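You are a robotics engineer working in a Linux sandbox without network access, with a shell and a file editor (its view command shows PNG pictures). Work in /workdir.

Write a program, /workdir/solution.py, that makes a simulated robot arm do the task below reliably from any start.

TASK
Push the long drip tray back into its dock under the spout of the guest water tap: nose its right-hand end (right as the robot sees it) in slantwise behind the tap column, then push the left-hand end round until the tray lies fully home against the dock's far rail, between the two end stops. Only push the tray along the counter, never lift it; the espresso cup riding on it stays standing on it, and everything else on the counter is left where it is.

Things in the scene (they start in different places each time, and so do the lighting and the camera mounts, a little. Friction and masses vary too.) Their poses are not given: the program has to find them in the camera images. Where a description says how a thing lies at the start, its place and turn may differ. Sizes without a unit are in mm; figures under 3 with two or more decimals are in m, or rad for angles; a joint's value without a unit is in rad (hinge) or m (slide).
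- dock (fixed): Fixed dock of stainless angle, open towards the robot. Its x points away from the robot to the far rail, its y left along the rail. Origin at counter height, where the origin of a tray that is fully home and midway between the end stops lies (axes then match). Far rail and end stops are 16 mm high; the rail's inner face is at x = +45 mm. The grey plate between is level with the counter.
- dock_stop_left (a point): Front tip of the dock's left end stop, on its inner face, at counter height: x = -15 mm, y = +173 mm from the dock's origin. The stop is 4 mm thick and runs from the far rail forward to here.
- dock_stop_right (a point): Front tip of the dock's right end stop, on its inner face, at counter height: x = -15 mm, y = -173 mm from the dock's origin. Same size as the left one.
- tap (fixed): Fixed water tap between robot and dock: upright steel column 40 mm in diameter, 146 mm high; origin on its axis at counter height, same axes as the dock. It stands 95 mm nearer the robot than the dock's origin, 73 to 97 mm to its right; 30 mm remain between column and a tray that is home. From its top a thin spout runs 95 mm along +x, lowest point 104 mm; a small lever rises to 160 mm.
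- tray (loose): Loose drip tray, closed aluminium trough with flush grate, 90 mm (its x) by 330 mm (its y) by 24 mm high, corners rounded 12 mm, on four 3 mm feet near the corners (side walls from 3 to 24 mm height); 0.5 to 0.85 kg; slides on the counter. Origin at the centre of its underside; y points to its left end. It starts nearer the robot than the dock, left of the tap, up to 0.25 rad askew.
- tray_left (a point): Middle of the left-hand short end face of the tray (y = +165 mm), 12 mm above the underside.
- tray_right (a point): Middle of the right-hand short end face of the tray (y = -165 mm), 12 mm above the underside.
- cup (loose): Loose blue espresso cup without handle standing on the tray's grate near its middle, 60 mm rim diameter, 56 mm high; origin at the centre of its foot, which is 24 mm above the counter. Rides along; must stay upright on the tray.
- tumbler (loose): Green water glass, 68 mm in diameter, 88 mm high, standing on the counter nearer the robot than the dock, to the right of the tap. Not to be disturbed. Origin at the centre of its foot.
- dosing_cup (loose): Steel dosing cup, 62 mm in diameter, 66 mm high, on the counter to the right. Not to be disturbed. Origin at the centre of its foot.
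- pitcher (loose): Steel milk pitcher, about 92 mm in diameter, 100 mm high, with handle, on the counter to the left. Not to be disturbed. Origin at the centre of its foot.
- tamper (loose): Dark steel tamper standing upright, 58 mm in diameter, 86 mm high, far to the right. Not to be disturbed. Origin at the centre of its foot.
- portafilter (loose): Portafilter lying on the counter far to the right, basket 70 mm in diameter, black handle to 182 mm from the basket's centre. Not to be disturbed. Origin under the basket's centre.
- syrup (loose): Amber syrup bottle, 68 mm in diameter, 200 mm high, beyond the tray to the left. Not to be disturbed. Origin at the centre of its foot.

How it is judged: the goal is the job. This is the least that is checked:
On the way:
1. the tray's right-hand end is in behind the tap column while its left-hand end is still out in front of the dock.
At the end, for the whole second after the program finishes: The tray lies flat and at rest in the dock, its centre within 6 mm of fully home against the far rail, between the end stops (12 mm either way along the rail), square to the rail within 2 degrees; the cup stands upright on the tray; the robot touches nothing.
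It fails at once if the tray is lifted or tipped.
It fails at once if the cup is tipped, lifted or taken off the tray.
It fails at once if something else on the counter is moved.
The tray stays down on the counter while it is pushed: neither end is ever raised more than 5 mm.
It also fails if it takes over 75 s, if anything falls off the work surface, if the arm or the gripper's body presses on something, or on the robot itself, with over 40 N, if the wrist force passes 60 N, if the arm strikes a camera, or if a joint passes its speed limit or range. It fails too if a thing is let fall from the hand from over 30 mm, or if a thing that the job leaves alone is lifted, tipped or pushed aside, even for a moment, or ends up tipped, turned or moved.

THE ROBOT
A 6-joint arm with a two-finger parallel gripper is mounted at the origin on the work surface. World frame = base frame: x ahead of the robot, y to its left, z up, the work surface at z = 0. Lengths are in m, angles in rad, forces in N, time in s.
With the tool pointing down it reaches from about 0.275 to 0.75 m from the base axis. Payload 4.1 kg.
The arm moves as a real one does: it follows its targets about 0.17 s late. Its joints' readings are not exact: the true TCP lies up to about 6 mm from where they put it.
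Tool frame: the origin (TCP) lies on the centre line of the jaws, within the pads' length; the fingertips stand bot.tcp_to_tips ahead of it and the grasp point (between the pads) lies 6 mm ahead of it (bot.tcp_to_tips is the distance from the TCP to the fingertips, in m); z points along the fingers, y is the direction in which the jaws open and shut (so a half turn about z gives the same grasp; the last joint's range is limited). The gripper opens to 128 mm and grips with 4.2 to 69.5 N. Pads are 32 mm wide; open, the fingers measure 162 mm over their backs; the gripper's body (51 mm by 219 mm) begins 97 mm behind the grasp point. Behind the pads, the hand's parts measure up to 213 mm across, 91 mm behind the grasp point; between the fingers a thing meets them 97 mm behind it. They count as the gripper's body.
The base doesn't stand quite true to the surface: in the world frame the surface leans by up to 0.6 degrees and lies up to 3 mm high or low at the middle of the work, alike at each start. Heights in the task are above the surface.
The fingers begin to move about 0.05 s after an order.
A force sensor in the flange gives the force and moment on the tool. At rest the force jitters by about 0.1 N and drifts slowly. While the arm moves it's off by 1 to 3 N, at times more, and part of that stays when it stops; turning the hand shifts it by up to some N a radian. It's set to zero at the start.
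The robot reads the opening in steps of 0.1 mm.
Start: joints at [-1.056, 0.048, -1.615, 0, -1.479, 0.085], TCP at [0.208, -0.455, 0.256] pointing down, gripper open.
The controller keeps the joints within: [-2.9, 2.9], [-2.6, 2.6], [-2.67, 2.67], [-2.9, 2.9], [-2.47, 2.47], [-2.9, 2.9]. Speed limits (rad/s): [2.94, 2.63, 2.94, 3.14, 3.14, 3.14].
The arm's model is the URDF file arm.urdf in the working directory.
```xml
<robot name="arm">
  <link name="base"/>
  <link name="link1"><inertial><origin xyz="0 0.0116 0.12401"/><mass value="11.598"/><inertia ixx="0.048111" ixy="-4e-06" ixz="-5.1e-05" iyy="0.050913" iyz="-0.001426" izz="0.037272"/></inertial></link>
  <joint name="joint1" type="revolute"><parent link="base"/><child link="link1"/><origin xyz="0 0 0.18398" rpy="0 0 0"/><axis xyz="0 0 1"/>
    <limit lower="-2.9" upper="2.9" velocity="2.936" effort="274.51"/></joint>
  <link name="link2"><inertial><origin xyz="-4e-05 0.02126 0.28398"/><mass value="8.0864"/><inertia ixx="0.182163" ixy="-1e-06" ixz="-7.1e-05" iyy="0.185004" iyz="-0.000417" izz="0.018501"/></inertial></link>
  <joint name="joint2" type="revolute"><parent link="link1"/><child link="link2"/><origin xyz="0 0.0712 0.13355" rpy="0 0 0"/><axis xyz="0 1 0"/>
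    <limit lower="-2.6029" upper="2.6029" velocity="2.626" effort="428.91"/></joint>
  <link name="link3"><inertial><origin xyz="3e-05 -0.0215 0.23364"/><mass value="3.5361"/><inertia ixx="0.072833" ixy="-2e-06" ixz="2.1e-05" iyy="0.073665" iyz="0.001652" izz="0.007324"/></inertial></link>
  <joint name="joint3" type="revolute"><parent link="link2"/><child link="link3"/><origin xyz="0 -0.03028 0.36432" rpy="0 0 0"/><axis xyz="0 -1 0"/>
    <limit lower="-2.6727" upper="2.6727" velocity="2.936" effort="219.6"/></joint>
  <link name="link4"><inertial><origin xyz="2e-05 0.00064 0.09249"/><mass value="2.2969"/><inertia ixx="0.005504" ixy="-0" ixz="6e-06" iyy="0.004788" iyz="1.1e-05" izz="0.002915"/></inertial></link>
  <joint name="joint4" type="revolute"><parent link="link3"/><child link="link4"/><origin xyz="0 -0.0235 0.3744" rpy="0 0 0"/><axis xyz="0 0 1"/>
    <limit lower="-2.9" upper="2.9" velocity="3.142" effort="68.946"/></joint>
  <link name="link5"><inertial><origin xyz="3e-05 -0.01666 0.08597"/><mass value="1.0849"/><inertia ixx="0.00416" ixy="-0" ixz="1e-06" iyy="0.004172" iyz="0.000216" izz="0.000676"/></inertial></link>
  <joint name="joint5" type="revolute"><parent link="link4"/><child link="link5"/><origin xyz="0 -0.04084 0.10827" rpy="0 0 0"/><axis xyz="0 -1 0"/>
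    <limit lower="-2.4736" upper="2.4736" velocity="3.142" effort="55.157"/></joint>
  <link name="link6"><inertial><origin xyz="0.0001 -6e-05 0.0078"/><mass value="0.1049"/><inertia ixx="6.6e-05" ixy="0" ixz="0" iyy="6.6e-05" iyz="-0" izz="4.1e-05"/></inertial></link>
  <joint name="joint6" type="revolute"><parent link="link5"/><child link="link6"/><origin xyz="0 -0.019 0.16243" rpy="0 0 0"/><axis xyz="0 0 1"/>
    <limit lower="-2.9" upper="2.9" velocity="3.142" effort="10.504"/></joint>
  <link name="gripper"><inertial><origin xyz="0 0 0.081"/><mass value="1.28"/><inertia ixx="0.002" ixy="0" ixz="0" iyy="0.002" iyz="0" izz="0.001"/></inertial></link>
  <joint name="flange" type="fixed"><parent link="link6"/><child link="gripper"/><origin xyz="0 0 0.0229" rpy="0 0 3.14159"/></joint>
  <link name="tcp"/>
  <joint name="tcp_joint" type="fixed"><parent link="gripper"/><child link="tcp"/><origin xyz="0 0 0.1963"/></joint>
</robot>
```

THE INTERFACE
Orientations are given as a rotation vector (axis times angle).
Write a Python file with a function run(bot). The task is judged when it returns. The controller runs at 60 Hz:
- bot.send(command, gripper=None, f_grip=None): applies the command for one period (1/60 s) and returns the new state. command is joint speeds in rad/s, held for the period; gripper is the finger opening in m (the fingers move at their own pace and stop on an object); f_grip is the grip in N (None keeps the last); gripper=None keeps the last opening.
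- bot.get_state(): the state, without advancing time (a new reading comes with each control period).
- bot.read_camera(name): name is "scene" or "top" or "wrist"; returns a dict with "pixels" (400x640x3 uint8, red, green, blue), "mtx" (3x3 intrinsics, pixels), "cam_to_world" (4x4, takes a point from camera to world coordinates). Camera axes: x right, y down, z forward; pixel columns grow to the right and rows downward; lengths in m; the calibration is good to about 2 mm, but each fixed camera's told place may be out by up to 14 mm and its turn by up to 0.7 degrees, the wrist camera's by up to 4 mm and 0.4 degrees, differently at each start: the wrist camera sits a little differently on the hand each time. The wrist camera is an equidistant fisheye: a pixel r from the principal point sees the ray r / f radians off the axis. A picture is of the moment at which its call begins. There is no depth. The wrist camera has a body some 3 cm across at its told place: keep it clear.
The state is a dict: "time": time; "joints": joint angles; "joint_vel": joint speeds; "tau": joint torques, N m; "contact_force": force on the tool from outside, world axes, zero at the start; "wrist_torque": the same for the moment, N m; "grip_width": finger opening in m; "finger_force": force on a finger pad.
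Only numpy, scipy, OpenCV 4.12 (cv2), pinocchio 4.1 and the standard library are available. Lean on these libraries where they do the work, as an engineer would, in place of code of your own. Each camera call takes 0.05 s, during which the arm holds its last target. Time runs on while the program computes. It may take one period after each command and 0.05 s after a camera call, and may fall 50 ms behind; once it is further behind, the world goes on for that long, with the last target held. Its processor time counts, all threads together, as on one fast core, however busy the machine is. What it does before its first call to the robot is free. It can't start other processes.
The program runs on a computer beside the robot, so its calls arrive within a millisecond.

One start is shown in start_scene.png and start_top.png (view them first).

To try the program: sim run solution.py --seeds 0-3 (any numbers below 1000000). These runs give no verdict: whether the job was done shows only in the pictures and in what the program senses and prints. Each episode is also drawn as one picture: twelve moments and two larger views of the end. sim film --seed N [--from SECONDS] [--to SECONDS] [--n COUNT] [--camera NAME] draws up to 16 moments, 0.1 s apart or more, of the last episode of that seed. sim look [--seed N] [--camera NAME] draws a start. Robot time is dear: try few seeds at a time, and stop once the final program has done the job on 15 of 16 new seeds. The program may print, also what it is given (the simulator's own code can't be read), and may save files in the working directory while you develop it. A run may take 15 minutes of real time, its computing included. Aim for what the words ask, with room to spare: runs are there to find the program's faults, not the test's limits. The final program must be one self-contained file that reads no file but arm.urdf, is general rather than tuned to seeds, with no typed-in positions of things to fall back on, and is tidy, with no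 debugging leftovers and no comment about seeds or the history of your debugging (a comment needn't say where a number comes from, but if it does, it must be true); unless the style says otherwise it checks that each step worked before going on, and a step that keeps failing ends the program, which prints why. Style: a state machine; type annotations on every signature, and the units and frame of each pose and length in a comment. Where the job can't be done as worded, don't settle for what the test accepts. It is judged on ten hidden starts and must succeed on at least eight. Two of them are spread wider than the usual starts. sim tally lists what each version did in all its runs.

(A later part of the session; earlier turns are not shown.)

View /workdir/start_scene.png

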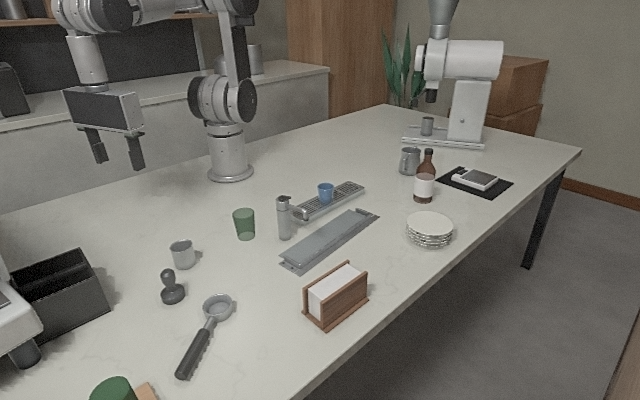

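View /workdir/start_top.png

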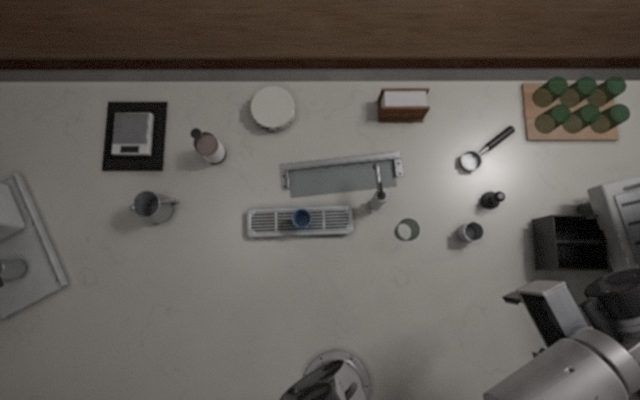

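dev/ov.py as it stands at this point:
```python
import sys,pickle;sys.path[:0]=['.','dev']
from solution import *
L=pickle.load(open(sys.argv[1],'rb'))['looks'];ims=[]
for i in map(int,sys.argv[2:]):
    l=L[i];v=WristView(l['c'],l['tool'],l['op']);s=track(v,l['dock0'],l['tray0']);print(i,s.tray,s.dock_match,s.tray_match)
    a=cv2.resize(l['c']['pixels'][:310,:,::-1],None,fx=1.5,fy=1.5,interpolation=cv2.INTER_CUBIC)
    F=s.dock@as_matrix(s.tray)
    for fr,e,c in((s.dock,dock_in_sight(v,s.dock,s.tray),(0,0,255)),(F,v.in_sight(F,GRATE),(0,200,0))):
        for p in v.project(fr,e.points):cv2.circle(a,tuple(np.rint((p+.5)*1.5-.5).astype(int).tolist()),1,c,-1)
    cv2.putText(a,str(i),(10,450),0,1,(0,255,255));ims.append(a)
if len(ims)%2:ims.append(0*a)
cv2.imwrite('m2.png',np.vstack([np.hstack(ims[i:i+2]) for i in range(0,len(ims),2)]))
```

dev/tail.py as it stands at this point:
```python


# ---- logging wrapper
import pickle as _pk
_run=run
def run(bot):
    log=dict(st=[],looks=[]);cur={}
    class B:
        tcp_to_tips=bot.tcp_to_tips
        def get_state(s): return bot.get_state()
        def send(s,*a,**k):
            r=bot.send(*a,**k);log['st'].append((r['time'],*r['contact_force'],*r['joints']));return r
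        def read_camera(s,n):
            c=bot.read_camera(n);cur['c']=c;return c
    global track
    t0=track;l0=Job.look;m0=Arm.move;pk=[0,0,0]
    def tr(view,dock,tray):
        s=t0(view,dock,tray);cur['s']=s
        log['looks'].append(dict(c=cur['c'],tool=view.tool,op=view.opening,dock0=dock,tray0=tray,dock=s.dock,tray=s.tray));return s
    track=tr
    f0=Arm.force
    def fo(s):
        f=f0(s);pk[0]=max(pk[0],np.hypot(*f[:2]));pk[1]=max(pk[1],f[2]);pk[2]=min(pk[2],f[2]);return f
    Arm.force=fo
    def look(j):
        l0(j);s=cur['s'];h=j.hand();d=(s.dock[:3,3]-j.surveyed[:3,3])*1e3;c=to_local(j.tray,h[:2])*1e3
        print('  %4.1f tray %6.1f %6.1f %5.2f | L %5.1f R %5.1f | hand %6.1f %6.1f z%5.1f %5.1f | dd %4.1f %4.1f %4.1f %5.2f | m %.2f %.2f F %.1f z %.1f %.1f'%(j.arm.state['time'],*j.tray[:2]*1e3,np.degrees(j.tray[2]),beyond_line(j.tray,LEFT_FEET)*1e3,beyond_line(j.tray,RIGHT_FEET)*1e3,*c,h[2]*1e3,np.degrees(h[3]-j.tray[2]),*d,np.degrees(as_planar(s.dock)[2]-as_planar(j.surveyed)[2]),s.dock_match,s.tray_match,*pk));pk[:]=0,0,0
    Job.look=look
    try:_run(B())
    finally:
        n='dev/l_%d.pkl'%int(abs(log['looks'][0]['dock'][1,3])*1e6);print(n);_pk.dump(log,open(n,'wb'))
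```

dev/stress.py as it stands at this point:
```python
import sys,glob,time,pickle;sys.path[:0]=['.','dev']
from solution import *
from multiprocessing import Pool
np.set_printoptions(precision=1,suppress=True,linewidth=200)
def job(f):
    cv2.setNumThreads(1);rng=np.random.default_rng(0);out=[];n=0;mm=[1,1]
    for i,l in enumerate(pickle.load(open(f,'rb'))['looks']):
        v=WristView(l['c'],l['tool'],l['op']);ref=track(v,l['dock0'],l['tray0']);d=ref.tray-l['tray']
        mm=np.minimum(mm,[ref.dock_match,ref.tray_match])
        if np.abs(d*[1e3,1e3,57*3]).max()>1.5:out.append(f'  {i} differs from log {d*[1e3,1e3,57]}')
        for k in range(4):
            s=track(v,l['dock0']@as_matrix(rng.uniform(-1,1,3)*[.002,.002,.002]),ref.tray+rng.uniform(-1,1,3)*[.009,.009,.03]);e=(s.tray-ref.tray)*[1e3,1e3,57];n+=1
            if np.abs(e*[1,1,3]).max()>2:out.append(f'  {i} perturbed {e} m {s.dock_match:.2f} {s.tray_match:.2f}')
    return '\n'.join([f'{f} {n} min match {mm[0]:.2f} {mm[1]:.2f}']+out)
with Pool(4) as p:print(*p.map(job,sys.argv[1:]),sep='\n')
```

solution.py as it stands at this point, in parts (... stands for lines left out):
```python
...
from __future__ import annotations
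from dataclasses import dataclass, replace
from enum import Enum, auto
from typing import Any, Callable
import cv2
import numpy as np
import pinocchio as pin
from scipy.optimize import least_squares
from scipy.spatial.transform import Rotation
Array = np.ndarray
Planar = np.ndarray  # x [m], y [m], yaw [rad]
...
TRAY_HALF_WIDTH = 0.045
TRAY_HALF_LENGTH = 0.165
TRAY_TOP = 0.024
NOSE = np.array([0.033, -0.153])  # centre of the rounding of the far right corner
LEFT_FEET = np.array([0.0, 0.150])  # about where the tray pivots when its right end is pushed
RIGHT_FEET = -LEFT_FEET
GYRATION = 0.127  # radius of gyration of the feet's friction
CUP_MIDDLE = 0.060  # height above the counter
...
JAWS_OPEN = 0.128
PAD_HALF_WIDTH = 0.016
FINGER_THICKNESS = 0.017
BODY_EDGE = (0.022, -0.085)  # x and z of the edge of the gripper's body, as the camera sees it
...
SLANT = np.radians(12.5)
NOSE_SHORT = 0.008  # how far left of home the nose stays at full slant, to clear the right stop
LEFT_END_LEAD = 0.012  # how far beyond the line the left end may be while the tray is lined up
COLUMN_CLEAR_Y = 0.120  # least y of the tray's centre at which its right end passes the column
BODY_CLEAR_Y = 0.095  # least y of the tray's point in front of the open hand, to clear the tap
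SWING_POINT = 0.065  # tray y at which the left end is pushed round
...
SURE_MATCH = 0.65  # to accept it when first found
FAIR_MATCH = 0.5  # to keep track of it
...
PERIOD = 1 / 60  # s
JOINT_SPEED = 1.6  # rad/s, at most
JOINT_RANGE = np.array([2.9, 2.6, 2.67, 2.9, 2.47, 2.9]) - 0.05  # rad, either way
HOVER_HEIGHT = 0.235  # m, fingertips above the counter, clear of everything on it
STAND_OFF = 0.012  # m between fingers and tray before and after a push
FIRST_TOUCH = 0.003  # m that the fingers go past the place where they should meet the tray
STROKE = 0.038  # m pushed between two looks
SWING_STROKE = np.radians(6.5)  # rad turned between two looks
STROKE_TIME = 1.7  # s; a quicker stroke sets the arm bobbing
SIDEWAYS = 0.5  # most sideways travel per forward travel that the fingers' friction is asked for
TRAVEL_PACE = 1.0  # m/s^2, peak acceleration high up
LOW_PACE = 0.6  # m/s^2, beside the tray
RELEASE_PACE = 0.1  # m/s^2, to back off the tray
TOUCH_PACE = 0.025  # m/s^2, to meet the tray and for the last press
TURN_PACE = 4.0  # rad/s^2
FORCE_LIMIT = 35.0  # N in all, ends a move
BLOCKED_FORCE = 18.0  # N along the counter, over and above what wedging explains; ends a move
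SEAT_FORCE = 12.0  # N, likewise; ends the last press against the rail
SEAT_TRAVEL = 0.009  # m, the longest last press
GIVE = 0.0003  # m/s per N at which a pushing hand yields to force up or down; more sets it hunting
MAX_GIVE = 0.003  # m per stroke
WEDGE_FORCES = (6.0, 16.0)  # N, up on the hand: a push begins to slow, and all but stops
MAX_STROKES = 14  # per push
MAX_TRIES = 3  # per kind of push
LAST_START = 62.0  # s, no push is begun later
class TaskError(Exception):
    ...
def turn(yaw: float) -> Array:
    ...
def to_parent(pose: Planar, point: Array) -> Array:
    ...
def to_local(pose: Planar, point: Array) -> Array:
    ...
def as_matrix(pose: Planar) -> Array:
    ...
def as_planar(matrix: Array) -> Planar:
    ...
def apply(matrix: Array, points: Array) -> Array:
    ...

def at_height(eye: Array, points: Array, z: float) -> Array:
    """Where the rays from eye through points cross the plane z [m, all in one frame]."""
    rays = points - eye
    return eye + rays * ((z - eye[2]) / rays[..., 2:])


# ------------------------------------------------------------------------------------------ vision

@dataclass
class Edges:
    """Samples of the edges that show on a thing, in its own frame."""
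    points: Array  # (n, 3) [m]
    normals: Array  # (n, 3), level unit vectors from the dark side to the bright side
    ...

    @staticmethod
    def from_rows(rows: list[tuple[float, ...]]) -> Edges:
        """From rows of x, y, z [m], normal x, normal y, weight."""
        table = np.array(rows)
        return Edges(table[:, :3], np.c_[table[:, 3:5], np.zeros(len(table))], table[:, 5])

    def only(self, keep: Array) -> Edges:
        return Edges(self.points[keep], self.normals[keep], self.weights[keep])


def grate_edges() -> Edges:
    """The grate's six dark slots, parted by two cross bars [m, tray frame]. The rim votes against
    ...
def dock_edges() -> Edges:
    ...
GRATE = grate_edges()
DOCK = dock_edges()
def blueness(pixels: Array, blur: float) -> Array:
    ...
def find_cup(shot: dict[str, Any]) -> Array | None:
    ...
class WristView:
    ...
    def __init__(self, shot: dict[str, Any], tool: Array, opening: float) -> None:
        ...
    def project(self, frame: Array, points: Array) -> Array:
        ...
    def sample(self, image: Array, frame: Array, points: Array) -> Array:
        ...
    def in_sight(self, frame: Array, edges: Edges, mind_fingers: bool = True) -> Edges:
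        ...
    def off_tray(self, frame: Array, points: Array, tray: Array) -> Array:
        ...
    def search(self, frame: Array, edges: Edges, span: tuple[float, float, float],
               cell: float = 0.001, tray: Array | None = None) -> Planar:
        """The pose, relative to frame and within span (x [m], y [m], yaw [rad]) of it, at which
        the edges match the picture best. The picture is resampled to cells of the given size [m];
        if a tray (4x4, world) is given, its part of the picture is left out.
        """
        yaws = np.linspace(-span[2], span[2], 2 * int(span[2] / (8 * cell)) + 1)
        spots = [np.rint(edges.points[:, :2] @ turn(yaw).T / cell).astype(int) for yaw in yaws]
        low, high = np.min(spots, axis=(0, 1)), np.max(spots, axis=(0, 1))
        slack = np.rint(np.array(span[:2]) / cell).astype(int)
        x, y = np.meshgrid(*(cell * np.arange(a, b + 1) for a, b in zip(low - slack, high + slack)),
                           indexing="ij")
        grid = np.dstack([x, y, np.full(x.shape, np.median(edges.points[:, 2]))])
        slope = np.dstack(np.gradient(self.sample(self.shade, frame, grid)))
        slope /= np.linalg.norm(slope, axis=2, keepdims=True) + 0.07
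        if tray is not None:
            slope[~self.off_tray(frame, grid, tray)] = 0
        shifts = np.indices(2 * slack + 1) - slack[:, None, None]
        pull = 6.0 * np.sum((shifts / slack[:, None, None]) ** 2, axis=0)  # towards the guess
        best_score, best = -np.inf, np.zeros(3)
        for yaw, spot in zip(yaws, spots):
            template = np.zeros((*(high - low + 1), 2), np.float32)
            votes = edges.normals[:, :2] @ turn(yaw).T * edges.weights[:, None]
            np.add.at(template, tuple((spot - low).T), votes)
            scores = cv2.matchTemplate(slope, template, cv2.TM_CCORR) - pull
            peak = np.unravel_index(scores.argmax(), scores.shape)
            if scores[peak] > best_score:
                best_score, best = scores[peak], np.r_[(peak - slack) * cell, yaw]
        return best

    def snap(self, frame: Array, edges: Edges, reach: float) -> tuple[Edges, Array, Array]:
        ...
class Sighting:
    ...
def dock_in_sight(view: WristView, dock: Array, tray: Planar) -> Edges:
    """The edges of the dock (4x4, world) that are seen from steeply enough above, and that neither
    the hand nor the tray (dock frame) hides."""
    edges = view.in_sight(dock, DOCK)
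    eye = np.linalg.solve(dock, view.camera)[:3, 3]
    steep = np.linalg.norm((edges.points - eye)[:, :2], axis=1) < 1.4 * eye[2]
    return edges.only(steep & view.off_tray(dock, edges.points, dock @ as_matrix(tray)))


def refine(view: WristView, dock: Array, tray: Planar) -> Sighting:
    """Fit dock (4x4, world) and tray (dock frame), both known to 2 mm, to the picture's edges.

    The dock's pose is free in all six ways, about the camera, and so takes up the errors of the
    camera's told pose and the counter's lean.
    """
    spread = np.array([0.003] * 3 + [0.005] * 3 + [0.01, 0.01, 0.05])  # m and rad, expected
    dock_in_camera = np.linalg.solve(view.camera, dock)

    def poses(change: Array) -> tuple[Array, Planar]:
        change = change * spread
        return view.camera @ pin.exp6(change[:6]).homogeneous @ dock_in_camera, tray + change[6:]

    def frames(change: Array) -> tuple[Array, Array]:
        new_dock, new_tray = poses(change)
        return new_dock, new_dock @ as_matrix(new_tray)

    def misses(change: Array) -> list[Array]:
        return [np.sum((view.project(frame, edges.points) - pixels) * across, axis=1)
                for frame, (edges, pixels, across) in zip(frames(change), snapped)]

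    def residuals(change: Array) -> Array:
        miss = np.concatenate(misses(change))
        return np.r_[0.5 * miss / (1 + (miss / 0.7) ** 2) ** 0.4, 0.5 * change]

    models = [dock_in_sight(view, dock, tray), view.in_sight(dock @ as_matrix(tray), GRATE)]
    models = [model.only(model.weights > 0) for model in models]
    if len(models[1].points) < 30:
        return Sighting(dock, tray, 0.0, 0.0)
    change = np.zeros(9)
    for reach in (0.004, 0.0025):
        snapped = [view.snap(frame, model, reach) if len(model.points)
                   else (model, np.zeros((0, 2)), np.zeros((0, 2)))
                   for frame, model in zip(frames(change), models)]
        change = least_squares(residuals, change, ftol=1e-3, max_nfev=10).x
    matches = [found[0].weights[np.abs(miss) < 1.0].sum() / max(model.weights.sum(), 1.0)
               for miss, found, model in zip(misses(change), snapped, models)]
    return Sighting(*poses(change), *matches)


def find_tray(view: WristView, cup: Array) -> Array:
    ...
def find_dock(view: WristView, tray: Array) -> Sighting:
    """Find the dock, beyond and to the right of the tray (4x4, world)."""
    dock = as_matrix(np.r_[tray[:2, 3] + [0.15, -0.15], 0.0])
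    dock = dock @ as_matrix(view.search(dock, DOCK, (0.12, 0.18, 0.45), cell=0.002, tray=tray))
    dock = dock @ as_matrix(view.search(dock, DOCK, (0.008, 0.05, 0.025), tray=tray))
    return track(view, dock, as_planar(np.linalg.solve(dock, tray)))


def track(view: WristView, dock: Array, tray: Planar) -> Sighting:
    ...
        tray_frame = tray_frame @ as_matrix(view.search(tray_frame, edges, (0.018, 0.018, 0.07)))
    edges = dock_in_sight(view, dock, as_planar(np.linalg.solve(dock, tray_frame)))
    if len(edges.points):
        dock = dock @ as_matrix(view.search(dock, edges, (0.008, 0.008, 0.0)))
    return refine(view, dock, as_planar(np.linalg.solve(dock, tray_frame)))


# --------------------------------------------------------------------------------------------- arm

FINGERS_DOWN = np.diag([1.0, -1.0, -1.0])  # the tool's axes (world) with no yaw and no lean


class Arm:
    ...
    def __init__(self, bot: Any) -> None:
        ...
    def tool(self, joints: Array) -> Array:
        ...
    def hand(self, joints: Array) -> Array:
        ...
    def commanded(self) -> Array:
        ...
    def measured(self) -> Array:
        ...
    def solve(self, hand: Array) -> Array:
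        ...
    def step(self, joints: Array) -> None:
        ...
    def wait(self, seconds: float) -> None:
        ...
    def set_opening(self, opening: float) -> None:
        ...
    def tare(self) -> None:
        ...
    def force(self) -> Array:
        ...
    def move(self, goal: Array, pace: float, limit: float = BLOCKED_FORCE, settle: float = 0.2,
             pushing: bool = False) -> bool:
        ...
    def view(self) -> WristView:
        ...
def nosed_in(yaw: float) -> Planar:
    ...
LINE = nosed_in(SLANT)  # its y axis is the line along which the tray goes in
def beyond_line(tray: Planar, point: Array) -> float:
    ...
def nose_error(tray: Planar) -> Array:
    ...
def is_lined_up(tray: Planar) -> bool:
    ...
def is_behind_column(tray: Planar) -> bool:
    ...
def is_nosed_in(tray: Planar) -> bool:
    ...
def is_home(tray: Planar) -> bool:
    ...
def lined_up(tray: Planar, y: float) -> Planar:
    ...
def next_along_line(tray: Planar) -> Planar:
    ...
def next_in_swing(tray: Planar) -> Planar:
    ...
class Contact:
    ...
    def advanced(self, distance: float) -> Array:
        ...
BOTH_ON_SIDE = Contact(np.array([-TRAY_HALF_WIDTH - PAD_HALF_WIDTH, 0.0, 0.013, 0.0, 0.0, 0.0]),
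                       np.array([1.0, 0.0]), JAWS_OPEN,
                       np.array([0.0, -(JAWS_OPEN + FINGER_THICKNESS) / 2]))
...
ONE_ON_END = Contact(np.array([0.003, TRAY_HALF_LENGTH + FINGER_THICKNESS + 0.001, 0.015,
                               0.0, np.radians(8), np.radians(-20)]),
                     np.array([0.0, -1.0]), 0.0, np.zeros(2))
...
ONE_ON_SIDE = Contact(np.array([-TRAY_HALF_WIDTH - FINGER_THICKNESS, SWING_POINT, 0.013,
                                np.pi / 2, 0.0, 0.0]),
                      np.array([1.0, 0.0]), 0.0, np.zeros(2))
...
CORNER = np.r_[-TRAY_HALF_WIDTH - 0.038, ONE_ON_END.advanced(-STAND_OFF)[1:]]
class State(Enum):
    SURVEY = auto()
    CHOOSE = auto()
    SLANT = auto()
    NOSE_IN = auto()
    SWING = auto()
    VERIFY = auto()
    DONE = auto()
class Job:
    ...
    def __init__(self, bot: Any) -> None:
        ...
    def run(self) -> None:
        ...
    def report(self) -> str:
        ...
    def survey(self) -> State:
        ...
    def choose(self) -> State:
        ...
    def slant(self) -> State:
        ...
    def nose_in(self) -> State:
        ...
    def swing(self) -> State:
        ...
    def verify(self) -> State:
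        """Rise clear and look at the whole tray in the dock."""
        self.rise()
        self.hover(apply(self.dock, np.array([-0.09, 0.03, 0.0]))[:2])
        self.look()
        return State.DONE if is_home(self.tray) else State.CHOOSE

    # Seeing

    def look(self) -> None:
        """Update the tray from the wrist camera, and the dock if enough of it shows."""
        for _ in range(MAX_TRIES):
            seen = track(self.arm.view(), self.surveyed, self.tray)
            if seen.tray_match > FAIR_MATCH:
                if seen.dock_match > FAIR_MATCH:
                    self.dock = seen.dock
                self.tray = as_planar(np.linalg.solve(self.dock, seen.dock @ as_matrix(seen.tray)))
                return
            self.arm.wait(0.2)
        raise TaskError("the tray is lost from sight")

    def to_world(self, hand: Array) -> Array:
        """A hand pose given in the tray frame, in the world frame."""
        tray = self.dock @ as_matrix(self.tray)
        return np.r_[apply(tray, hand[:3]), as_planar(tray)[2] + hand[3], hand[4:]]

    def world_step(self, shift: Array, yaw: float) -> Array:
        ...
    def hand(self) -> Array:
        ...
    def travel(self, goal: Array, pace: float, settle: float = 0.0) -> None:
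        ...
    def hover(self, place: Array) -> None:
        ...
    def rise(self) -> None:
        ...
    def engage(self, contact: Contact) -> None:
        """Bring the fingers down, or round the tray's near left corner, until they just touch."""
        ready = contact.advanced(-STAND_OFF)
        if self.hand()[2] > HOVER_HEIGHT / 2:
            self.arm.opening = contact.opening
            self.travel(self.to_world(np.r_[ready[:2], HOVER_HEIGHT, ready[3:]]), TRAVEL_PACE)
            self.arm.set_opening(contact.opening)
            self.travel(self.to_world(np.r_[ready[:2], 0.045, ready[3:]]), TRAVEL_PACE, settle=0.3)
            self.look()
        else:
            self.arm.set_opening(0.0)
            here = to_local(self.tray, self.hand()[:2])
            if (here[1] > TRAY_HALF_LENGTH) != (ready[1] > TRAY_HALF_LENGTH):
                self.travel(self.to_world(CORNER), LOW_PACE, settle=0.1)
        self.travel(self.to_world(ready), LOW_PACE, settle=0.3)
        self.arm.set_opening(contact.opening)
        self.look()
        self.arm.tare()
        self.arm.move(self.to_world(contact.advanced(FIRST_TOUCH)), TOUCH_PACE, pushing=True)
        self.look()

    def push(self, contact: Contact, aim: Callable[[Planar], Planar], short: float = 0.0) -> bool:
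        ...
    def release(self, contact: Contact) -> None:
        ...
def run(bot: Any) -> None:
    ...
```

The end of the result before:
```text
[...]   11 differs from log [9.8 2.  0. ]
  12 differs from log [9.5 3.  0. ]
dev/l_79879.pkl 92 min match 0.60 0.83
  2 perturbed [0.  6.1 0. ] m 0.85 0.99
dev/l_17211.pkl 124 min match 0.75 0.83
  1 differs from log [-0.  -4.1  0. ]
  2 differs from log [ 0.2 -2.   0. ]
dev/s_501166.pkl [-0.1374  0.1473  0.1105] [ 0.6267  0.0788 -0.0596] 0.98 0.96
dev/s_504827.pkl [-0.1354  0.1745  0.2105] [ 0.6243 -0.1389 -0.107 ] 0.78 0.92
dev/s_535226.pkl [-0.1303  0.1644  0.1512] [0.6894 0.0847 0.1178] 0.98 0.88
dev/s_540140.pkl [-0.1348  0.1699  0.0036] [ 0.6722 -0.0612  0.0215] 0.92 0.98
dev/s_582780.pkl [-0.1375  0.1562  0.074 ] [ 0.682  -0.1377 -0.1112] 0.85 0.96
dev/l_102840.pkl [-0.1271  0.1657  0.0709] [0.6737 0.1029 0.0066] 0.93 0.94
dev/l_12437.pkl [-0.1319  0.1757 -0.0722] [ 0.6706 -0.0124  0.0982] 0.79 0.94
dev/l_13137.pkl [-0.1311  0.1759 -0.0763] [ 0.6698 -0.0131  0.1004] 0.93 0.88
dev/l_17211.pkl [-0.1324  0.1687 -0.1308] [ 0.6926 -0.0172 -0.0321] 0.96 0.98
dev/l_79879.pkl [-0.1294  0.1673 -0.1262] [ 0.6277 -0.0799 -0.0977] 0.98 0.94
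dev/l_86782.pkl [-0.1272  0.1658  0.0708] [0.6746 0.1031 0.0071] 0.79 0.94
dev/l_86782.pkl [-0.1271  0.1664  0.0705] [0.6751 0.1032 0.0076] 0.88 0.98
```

```bash
cd /workdir; python3 dev/ov.py dev/l_102840.pkl 1 15 16 17; python3 - <<'E'
import sys,pickle;sys.path[:0]=['.','dev']
from solution import *
np.set_printoptions(precision=1,suppress=True,linewidth=200)
L=pickle.load(open('dev/l_102840.pkl','rb'))['looks']
for i in (15,16,17):
  l=L[i];v=WristView(l['c'],l['tool'],l['op']);print(i,(l['dock']-l['dock0'])[:3,3]*1e3)
  for dy in (-.009,-.004,0,.004,.009):
    F=l['dock0']@as_matrix(l['tray']+[0,dy,0]);e=v.in_sight(F,GRATE,False);r=v.search(F,e,(.018,.018,.07));d=dock_in_sight(v,l['dock0'],l['tray']+[0,dy,0])
    print(dy,r*1e3,len(e.points),v.search(l['dock0'],d,(.008,.008,0))*1e3,len(d.points))
E
```

View /workdir/m2.png

```text
1 [-0.12785598  0.16921441  0.07210251] 0.7613636363636364 0.9015384615384615
15 [-0.03280828 -0.0034538   0.21616493] 0.7406593406593407 0.8095238095238095
16 [-0.0243746   0.00328157  0.20172305] 0.6476190476190476 0.8387096774193549
17 [-0.01919318  0.00033995  0.12239017] 0.7450549450549451 0.8451612903225807
15 [0.5 6.4 1.4]
-0.009 [ 4. 15.  0.] 128 [0. 7. 0.] 62
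-0.004 [ 4.  10.   8.8] 144 [0. 7. 0.] 58
0 [3.  6.  8.8] 144 [0. 6. 0.] 53
0.004 [2. 3. 0.] 144 [0. 6. 0.] 53
0.009 [ 1. -2.  0.] 160 [-2.  2.  0.] 47
16 [0.7 6.4 1.1]
-0.009 [ 3.  15.  -8.8] 128 [0. 6. 0.] 62
-0.004 [ 2.  10.  -8.8] 134 [0. 6. 0.] 59
0 [3.  7.  8.8] 144 [0. 6. 0.] 53
0.004 [2. 3. 0.] 144 [0. 6. 0.] 53
0.009 [ 1. -2.  0.] 144 [-3.  2.  0.] 44
17 [0.8 5.5 1.4]
-0.009 [ 2.  15.  -8.8] 128 [0. 6. 0.] 63
-0.004 [ 3.  10.   8.8] 144 [0. 6. 0.] 62
0 [3.  6.  8.8] 144 [0. 6. 0.] 54
0.004 [2. 2. 0.] 144 [0. 6. 0.] 54
0.009 [ 1. -3.  0.] 160 [0. 6. 0.] 47
```

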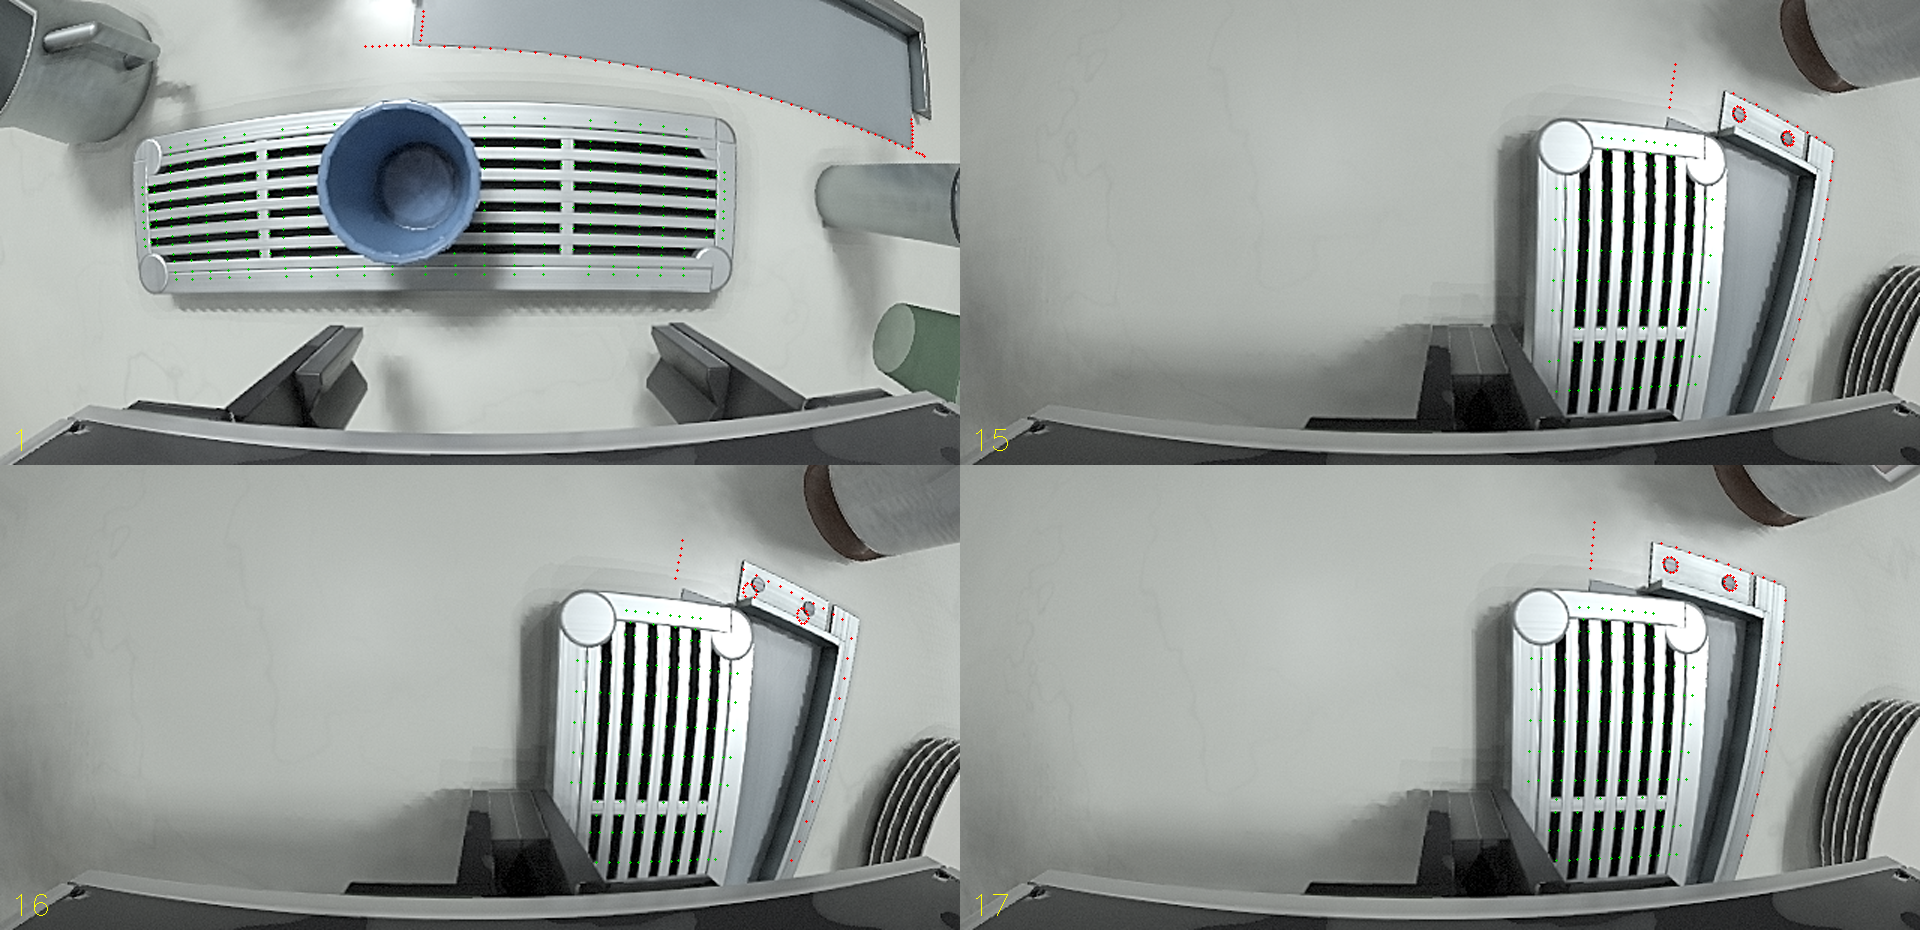

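```bash
cd /workdir; python3 - <<'E'
exec(open('dev/ed.py').read())
R("< 1.4 * eye[2]","< 1.15 * eye[2]")
R("def refine(view: WristView, dock: Array, tray: Planar) -> Sighting:","def refine(view: WristView, dock: Array, tray: Planar, outline: Edges) -> Sighting:")
R('''"""Fit dock (4x4, world) and tray (dock frame), both known to 2 mm, to the picture's edges.
''','''"""Fit dock (4x4, world) and tray (dock frame), both known to 2 mm, to the picture, by the
    tray's grate and the given outline of the dock.
''')
R("models = [dock_in_sight(view, dock, tray), view","models = [outline, view")
between("def track","# ------------------------------------------------------------------------------------------"[:60]+"------",'''def track(view: WristView, dock: Array, tray: Planar, untouched: bool) -> Sighting:
    """Find dock (4x4, world) and tray (dock frame) again near where they are expected.

    The camera's error changes as the hand moves. An untouched tray shows by how much, and so
    where the dock must appear. If too little of the dock shows, it is left at that place.
    """
    expected = dock @ as_matrix(tray)
    grate = view.in_sight(expected, GRATE, mind_fingers=False)
    found = expected @ as_matrix(view.search(expected, grate, (0.018, 0.018, 0.07)))
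    if untouched:
        dock = as_matrix(np.r_[found[:2, 3] - expected[:2, 3], 0.0]) @ dock
    tray = as_planar(np.linalg.solve(dock, found))
    outline = dock_in_sight(view, dock, tray)
    shifted = dock @ as_matrix(view.search(dock, outline, (0.008, 0.008, 0.0)))
    seen = refine(view, shifted, as_planar(np.linalg.solve(shifted, found)), outline)
    if seen.dock_match < FAIR_MATCH:
        seen = refine(view, dock, tray, outline.only(slice(0)))
    return seen


''')
R("def only(self, keep: Array) -> Edges:","def only(self, keep: Array | slice) -> Edges:")
R('''        yaws = np.linspace(-span[2]''','''        if not len(edges.points):
            return np.zeros(3)
        yaws = np.linspace(-span[2]''')
R("return track(view, dock, as_planar(np.linalg.solve(dock, tray)))","return track(view, dock, as_planar(np.linalg.solve(dock, tray)), untouched=False)")
between("    def look(self)","    def to_world",'''    def look(self, untouched: bool) -> None:
        """Update tray and dock from the wrist camera; untouched if the tray has not been pushed
        since the last look."""
        dock = self.surveyed.copy()  # the view from above tells best how the dock is turned
        dock[:3, 3] = self.dock[:3, 3]
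        for _ in range(MAX_TRIES):
            seen = track(self.arm.view(), dock, self.tray, untouched)
            if seen.tray_match > FAIR_MATCH:
                self.dock, self.tray = seen.dock, seen.tray
                return
            self.arm.wait(0.2)
        raise TaskError("the tray is lost from sight")

''')
R('''0.0]))[:2])
        self.look()''','''0.0]))[:2])
        self.look(untouched=True)''')
R('''TRAVEL_PACE, settle=0.3)
            self.look()''','''TRAVEL_PACE, settle=0.3)
            self.look(untouched=True)''')
R('''        self.look()
        self.arm.tare()''','''        self.look(untouched=True)
        self.arm.tare()''')
R("self.look()","self.look(untouched=False)",3)
save()
t=open('dev/tail.py').read()
t=t.replace("def tr(view,dock,tray):","def tr(view,dock,tray,untouched):").replace("t0(view,dock,tray)","t0(view,dock,tray,untouched)").replace("dock0=dock,","dock0=dock,un=untouched,").replace("def look(j):","def look(j,untouched):").replace("l0(j)","l0(j,untouched)")
open('dev/tail.py','w').write(t)
E
cat > dev/stress.py <<'E'
import sys,glob,time,pickle;sys.path[:0]=['.','dev']
from solution import *
from multiprocessing import Pool
np.set_printoptions(precision=1,suppress=True,linewidth=200)
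def job(f):
    cv2.setNumThreads(1);rng=np.random.default_rng(0);out=[];n=0;mm=[1,1];L=pickle.load(open(f,'rb'))['looks'];D=L[0]['dock'];prev=Sighting(D,L[0]['tray'],1,1)
    for i,l in enumerate(L):
        if i==0:continue
        un=l.get('un',np.linalg.norm(l['tool'][:3,3]-L[i-1]['tool'][:3,3])>.045)
        d0=D.copy();d0[:3,3]=prev.dock[:3,3];t0=prev.tray if un else l['tray0']
        v=WristView(l['c'],l['tool'],l['op']);ref=track(v,d0,t0,un);d=ref.tray-l['tray'];prev=ref
        mm=np.minimum(mm,[ref.dock_match,ref.tray_match])
        if np.abs(d*[1e3,1e3,57*3]).max()>1.5:out.append(f'  {i} differs from log {d*[1e3,1e3,57]} m {ref.dock_match:.2f}')
        for k in range(4):
            s=track(v,d0@as_matrix(rng.uniform(-1,1,3)*([.006,.006,.002] if un else [.002,.002,.002])),t0 if un else ref.tray+rng.uniform(-1,1,3)*[.009,.009,.03],un);e=(s.tray-ref.tray)*[1e3,1e3,57];n+=1
            if np.abs(e*[1,1,3]).max()>2:out.append(f'  {i} perturbed {e} m {s.dock_match:.2f} {s.tray_match:.2f}')
    return '\n'.join([f'{f} {n} min match {mm[0]:.2f} {mm[1]:.2f}']+out)
with Pool(4) as p:print(*p.map(job,sys.argv[1:]),sep='\n')
E
sed -i "s/l\['tray0'\])/l['tray0'],l.get('un',False))/" dev/ov.py
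OMP_NUM_THREADS=1 python3 dev/stress.py dev/l_102840.pkl dev/l_13137.pkl dev/l_79879.pkl dev/l_17211.pkl
cat solution.py dev/tail.py > dev/logged.py; for s in 129 131; do sim run dev/logged.py --seeds $s; done
```

```text
dev/l_102840.pkl 84 min match 0.71 0.84
  10 differs from log [10.   1.4  0. ] m 0.78
dev/l_13137.pkl 104 min match 0.65 0.80
  2 perturbed [-0.1  2.5 -0.1] m 0.86 0.96
  11 differs from log [9.9 1.8 0. ] m 0.82
  12 differs from log [9.6 2.9 0. ] m 0.80
dev/l_79879.pkl 88 min match 0.59 0.84
dev/l_17211.pkl 120 min match 0.77 0.79
  1 differs from log [-0.1 -4.1  0.1] m 1.00
  2 differs from log [ 0.  -4.9  0. ] m 1.00
  2 perturbed [ 0.2  2.1 -0. ] m 1.00 0.90
seed 129: ran (52.23 s, 1.15 s of it while the program computed)
  peaks (forces smoothed over 0.04 s; joint_speed as a share of its limit): {'wrist_N': 28.83, 'joint_speed': 0.55}
  printed:
    at 5.3 s the tray is at x -130.9 mm, y 176.4 mm, -4.46 deg from home
       8.1 tray -131.5  175.1 -4.27 | L -15.0 R -101.6 | hand  -72.6  -51.0 z 47.7  -0.3 | dd  1.2  2.7 -0.6  0.03 | m 0.93 0.88 F 7.1 z 3.3 -2.9
       9.2 tray -131.5  175.1 -4.21 | L -15.2 R -101.4 | hand  -73.0  -50.2 z 13.3  -0.0 | dd  1.2  2.9 -0.5 -0.01 | m 0.81 0.94 F 1.3 z 1.4 -0.8
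      11.5 tray -131.3  175.1 -4.33 | L -14.7 R -101.6 | hand  -59.9  -50.2 z 13.1   0.1 | dd  1.3  3.0 -0.3  0.04 | m 0.90 0.94 F 10.7 z 6.5 -0.8
      13.5 tray -106.0  167.2  1.01 | L  -5.3 R -65.0 | hand  -59.9  -50.2 z 13.3   0.2 | dd  0.9  2.6 -0.1  0.05 | m 0.87 0.94 F 10.2 z 5.1 -4.0
      15.4 tray  -84.9  159.2  6.66 | L  -1.0 R -31.5 | hand  -59.9  -50.2 z 13.4   0.1 | dd  0.4  1.3  0.2  0.03 | m 0.72 0.93 F 10.9 z 7.2 -3.4
      17.4 tray  -65.4  152.0 12.34 | L   1.6 R   0.8 | hand  -59.9  -50.4 z 13.5   0.1 | dd  0.0  0.7  1.0  0.01 | m 0.92 0.93 F 9.7 z 4.2 -4.0
      18.5 tray  -65.5  152.0 12.37 | L   1.4 R   0.8 | hand  -71.5  -50.6 z 13.8   0.2 | dd  0.1  0.8  0.8  0.01 | m 1.00 0.92 F 5.7 z 0.6 -1.2
    at 18.5 s the tray is at x -65.5 mm, y 152.0 mm, 12.37 deg from home
      22.5 tray  -65.3  151.8 12.43 | L   1.5 R   1.1 | hand    1.6  194.0 z 14.5  -0.1 | dd  1.0  2.5  0.7  0.05 | m 0.88 0.92 F 3.1 z 2.3 -1.0
      24.7 tray  -65.3  151.8 12.41 | L   1.5 R   1.0 | hand    3.2  180.4 z 15.4   0.0 | dd  1.0  2.4  0.6  0.06 | m 0.96 0.95 F 4.1 z 0.8 -0.7
      26.7 tray  -56.9  114.9 12.71 | L   1.0 R   2.1 | hand    3.3  180.3 z 15.5  -0.3 | dd  1.3  2.4  1.0  0.17 | m 0.88 0.97 F 7.7 z 0.5 -3.3
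      28.6 tray  -49.1   77.8 13.03 | L  -0.3 R   2.5 | hand    3.3  180.2 z 15.2  -0.6 | dd  1.2  2.4  1.4  0.20 | m 0.85 0.97 F 9.7 z 3.1 -0.4
      30.6 tray  -40.3   41.1 12.91 | L   0.6 R   2.8 | hand    3.3  180.2 z 15.1  -0.4 | dd  1.0  1.7  1.7  0.22 | m 0.84 0.96 F 8.1 z 1.5 -3.5
      32.6 tray  -33.7    4.1 12.64 | L  -0.2 R   0.5 | hand    3.2  180.3 z 15.4  -0.1 | dd  0.9  1.4  1.5  0.20 | m 0.78 0.99 F 9.4 z 2.1 -1.2
      34.2 tray  -32.9   -2.8 12.32 | L  -0.1 R  -1.0 | hand    3.1  180.3 z 15.4   0.2 | dd  0.7  1.2  1.7  0.21 | m 0.76 0.99 F 8.9 z 1.3 -0.9
      35.3 tray  -33.0   -2.9 12.37 | L  -0.3 R  -1.0 | hand    3.4  191.8 z 15.6   0.2 | dd  0.9  1.5  1.5  0.17 | m 0.62 0.94 F 8.8 z 1.0 -0.3
    at 35.3 s the tray is at x -33.0 mm, y -2.9 mm, 12.37 deg from home
      38.5 tray  -32.5   -2.5 12.44 | L   0.0 R  -0.3 | hand  -71.2   68.7 z 13.9  89.9 | dd -0.8 -3.3  0.8  0.15 | m 0.89 0.87 F 6.6 z 0.6 -3.1
      40.7 tray  -32.9   -2.6 12.39 | L  -0.3 R  -0.9 | hand  -58.8   64.9 z 13.0  90.1 | dd -0.5 -3.3  1.0  0.13 | m 0.87 0.86 F 0.9 z 0.4 -0.9
      42.9 tray  -18.3   -0.8  6.76 | L  29.2 R  -0.8 | hand  -58.9   65.1 z 13.4  89.2 | dd -0.9 -3.2  0.7  0.08 | m 0.82 0.87 F 21.6 z 16.9 -3.6
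      44.9 tray   -0.7   -0.0  0.21 | L  63.4 R  -0.4 | hand  -59.0   64.9 z 13.8  90.1 | dd -1.1 -3.0  0.9  0.05 | m 0.81 0.87 F 14.0 z 8.3 -3.9
      47.4 tray   -0.3    0.2 -0.08 | L  64.5 R  -0.8 | hand  -70.2   64.8 z 13.7  90.3 | dd -1.0 -3.0  0.9  0.09 | m 0.84 0.78 F 25.0 z 12.9 -3.4
    at 47.4 s the tray is at x -0.3 mm, y 0.2 mm, -0.08 deg from home
      50.8 tray   -1.0   -0.8 -0.15 | L  63.9 R  -1.8 | hand  -90.0   27.3 z234.7  -5.6 | dd -0.1 -0.1 -0.6 -0.01 | m 0.87 0.93 F 6.0 z 1.4 -3.1
    done: at 50.8 s the tray is at x -1.0 mm, y -0.8 mm, -0.15 deg from home
    dev/l_13262.pkl
seed 129 drawn, picture: /workdir/pics/film_13_129.png
1 run
seed 131: ran (50.77 s, 2.08 s of it while the program computed)
  peaks (forces smoothed over 0.04 s; joint_speed as a share of its limit): {'wrist_N': 23.4, 'joint_speed': 0.55}
  printed:
    at 5.8 s the tray is at x -126.8 mm, y 166.7 mm, 9.24 deg from home
       8.9 tray -127.5  165.8  9.39 | L -48.3 R -64.6 | hand  -71.8  -18.4 z 47.3  -0.2 | dd  0.7  3.2 -0.4  0.06 | m 0.92 0.93 F 7.1 z 2.7 -2.5
      10.0 tray -127.5  165.5  9.44 | L -48.5 R -64.5 | hand  -72.9  -16.7 z 13.3  -0.0 | dd  0.6  3.6 -0.1  0.02 | m 0.96 0.92 F 1.8 z 1.5 -1.6
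      12.3 tray -121.9  167.1  9.56 | L -43.0 R -58.4 | hand  -63.4  -16.6 z 13.2  -0.2 | dd  0.4  3.3  0.0  0.08 | m 1.00 0.93 F 11.8 z 10.3 -3.0
      14.3 tray  -93.9  159.5 11.26 | L -21.7 R -28.2 | hand  -63.4  -16.6 z 13.1  -0.2 | dd  0.1  2.7  0.1  0.00 | m 0.95 0.93 F 8.5 z 5.4 -3.0
      16.3 tray  -66.3  153.4 12.59 | L   0.4 R   0.9 | hand  -63.4  -16.7 z 13.1  -0.2 | dd -0.3  2.0  0.7  0.09 | m 1.00 0.93 F 8.2 z 5.3 -2.9
      17.4 tray  -66.4  153.3 12.64 | L   0.2 R   0.9 | hand  -75.0  -16.9 z 13.2  -0.2 | dd -0.3  2.1  0.6  0.05 | m 1.00 0.97 F 4.8 z 0.7 -1.5
    at 17.4 s the tray is at x -66.4 mm, y 153.3 mm, 12.64 deg from home
      21.2 tray  -66.6  154.1 12.66 | L   0.1 R   0.9 | hand    1.2  194.6 z 14.4   0.0 | dd  1.3  2.0  1.3  0.02 | m 0.91 0.93 F 2.7 z 2.6 -1.4
      23.5 tray  -66.2  153.4 12.64 | L   0.4 R   1.1 | hand    3.2  180.8 z 15.0   0.0 | dd  0.9  2.2  1.7  0.02 | m 0.91 0.96 F 4.2 z 0.6 -1.4
      25.5 tray  -57.8  116.2 12.74 | L   0.3 R   1.6 | hand    3.2  180.8 z 14.9  -0.3 | dd  1.4  2.3  2.3  0.14 | m 0.89 0.94 F 5.9 z 1.3 -1.0
      27.4 tray  -49.1   79.2 12.81 | L   0.5 R   2.2 | hand    3.2  180.8 z 14.6  -0.3 | dd  0.9  2.2  2.6  0.14 | m 0.87 0.95 F 5.9 z 1.3 -1.3
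      29.4 tray  -41.1   42.1 12.99 | L  -0.1 R   2.4 | hand    3.3  180.8 z 14.8  -0.6 | dd  0.6  1.8  2.4  0.18 | m 0.84 0.96 F 6.6 z 3.6 -1.7
      31.4 tray  -33.6    5.3 12.41 | L   0.8 R   0.3 | hand    3.6  180.7 z 15.1   0.1 | dd  0.3  1.4  2.5  0.21 | m 0.81 0.94 F 6.6 z 2.2 -3.4
      33.1 tray  -33.3   -3.1 12.36 | L  -0.7 R  -1.4 | hand    3.5  180.7 z 15.1   0.2 | dd  0.2  1.4  2.5  0.19 | m 0.74 0.94 F 7.5 z 2.7 0.0
      34.2 tray  -33.3   -2.9 12.38 | L  -0.6 R  -1.2 | hand    3.4  192.4 z 15.6   0.2 | dd  0.2  1.6  2.5  0.16 | m 0.69 0.95 F 5.8 z 0.6 -1.3
    at 34.2 s the tray is at x -33.3 mm, y -2.9 mm, 12.38 deg from home
      37.4 tray  -33.0   -3.2 12.40 | L  -0.5 R  -1.0 | hand  -67.5   64.5 z 14.6  90.0 | dd -6.4  1.5  0.9  0.13 | m 0.93 0.85 F 6.7 z 1.2 -2.3
      39.3 tray  -33.0   -3.1 12.43 | L  -0.5 R  -0.9 | hand  -59.0   65.0 z 13.6  90.0 | dd -6.3  1.5  0.6  0.13 | m 0.97 0.88 F 1.2 z 1.3 -0.4
      41.3 tray  -17.7   -0.7  6.28 | L  31.0 R  -1.5 | hand  -58.8   65.0 z 13.8  89.7 | dd -6.0  1.6  0.8  0.12 | m 0.97 0.86 F 12.8 z 10.6 -2.8
      43.3 tray   -1.8   -0.0  0.28 | L  62.2 R  -1.3 | hand  -58.8   65.0 z 13.8  89.8 | dd -5.9  1.6  0.9  0.06 | m 0.93 0.91 F 6.9 z 4.3 -1.9
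      45.9 tray   -0.6   -0.1 -0.14 | L  64.4 R  -1.3 | hand  -70.3   64.7 z 14.4  90.2 | dd -5.7  1.7  0.7  0.07 | m 0.96 0.88 F 20.3 z 13.3 -1.8
    at 45.9 s the tray is at x -0.6 mm, y -0.1 mm, -0.14 deg from home
      49.3 tray   -1.0   -0.8 -0.05 | L  63.6 R  -1.6 | hand  -94.0   31.1 z233.5   5.1 | dd -0.2  0.1 -0.2  0.01 | m 0.95 0.96 F 5.6 z 1.5 -3.1
    done: at 49.3 s the tray is at x -1.0 mm, y -0.8 mm, -0.05 deg from home
    dev/l_111233.pkl
seed 131 drawn, picture: /workdir/pics/film_14_131.png
1 run
```

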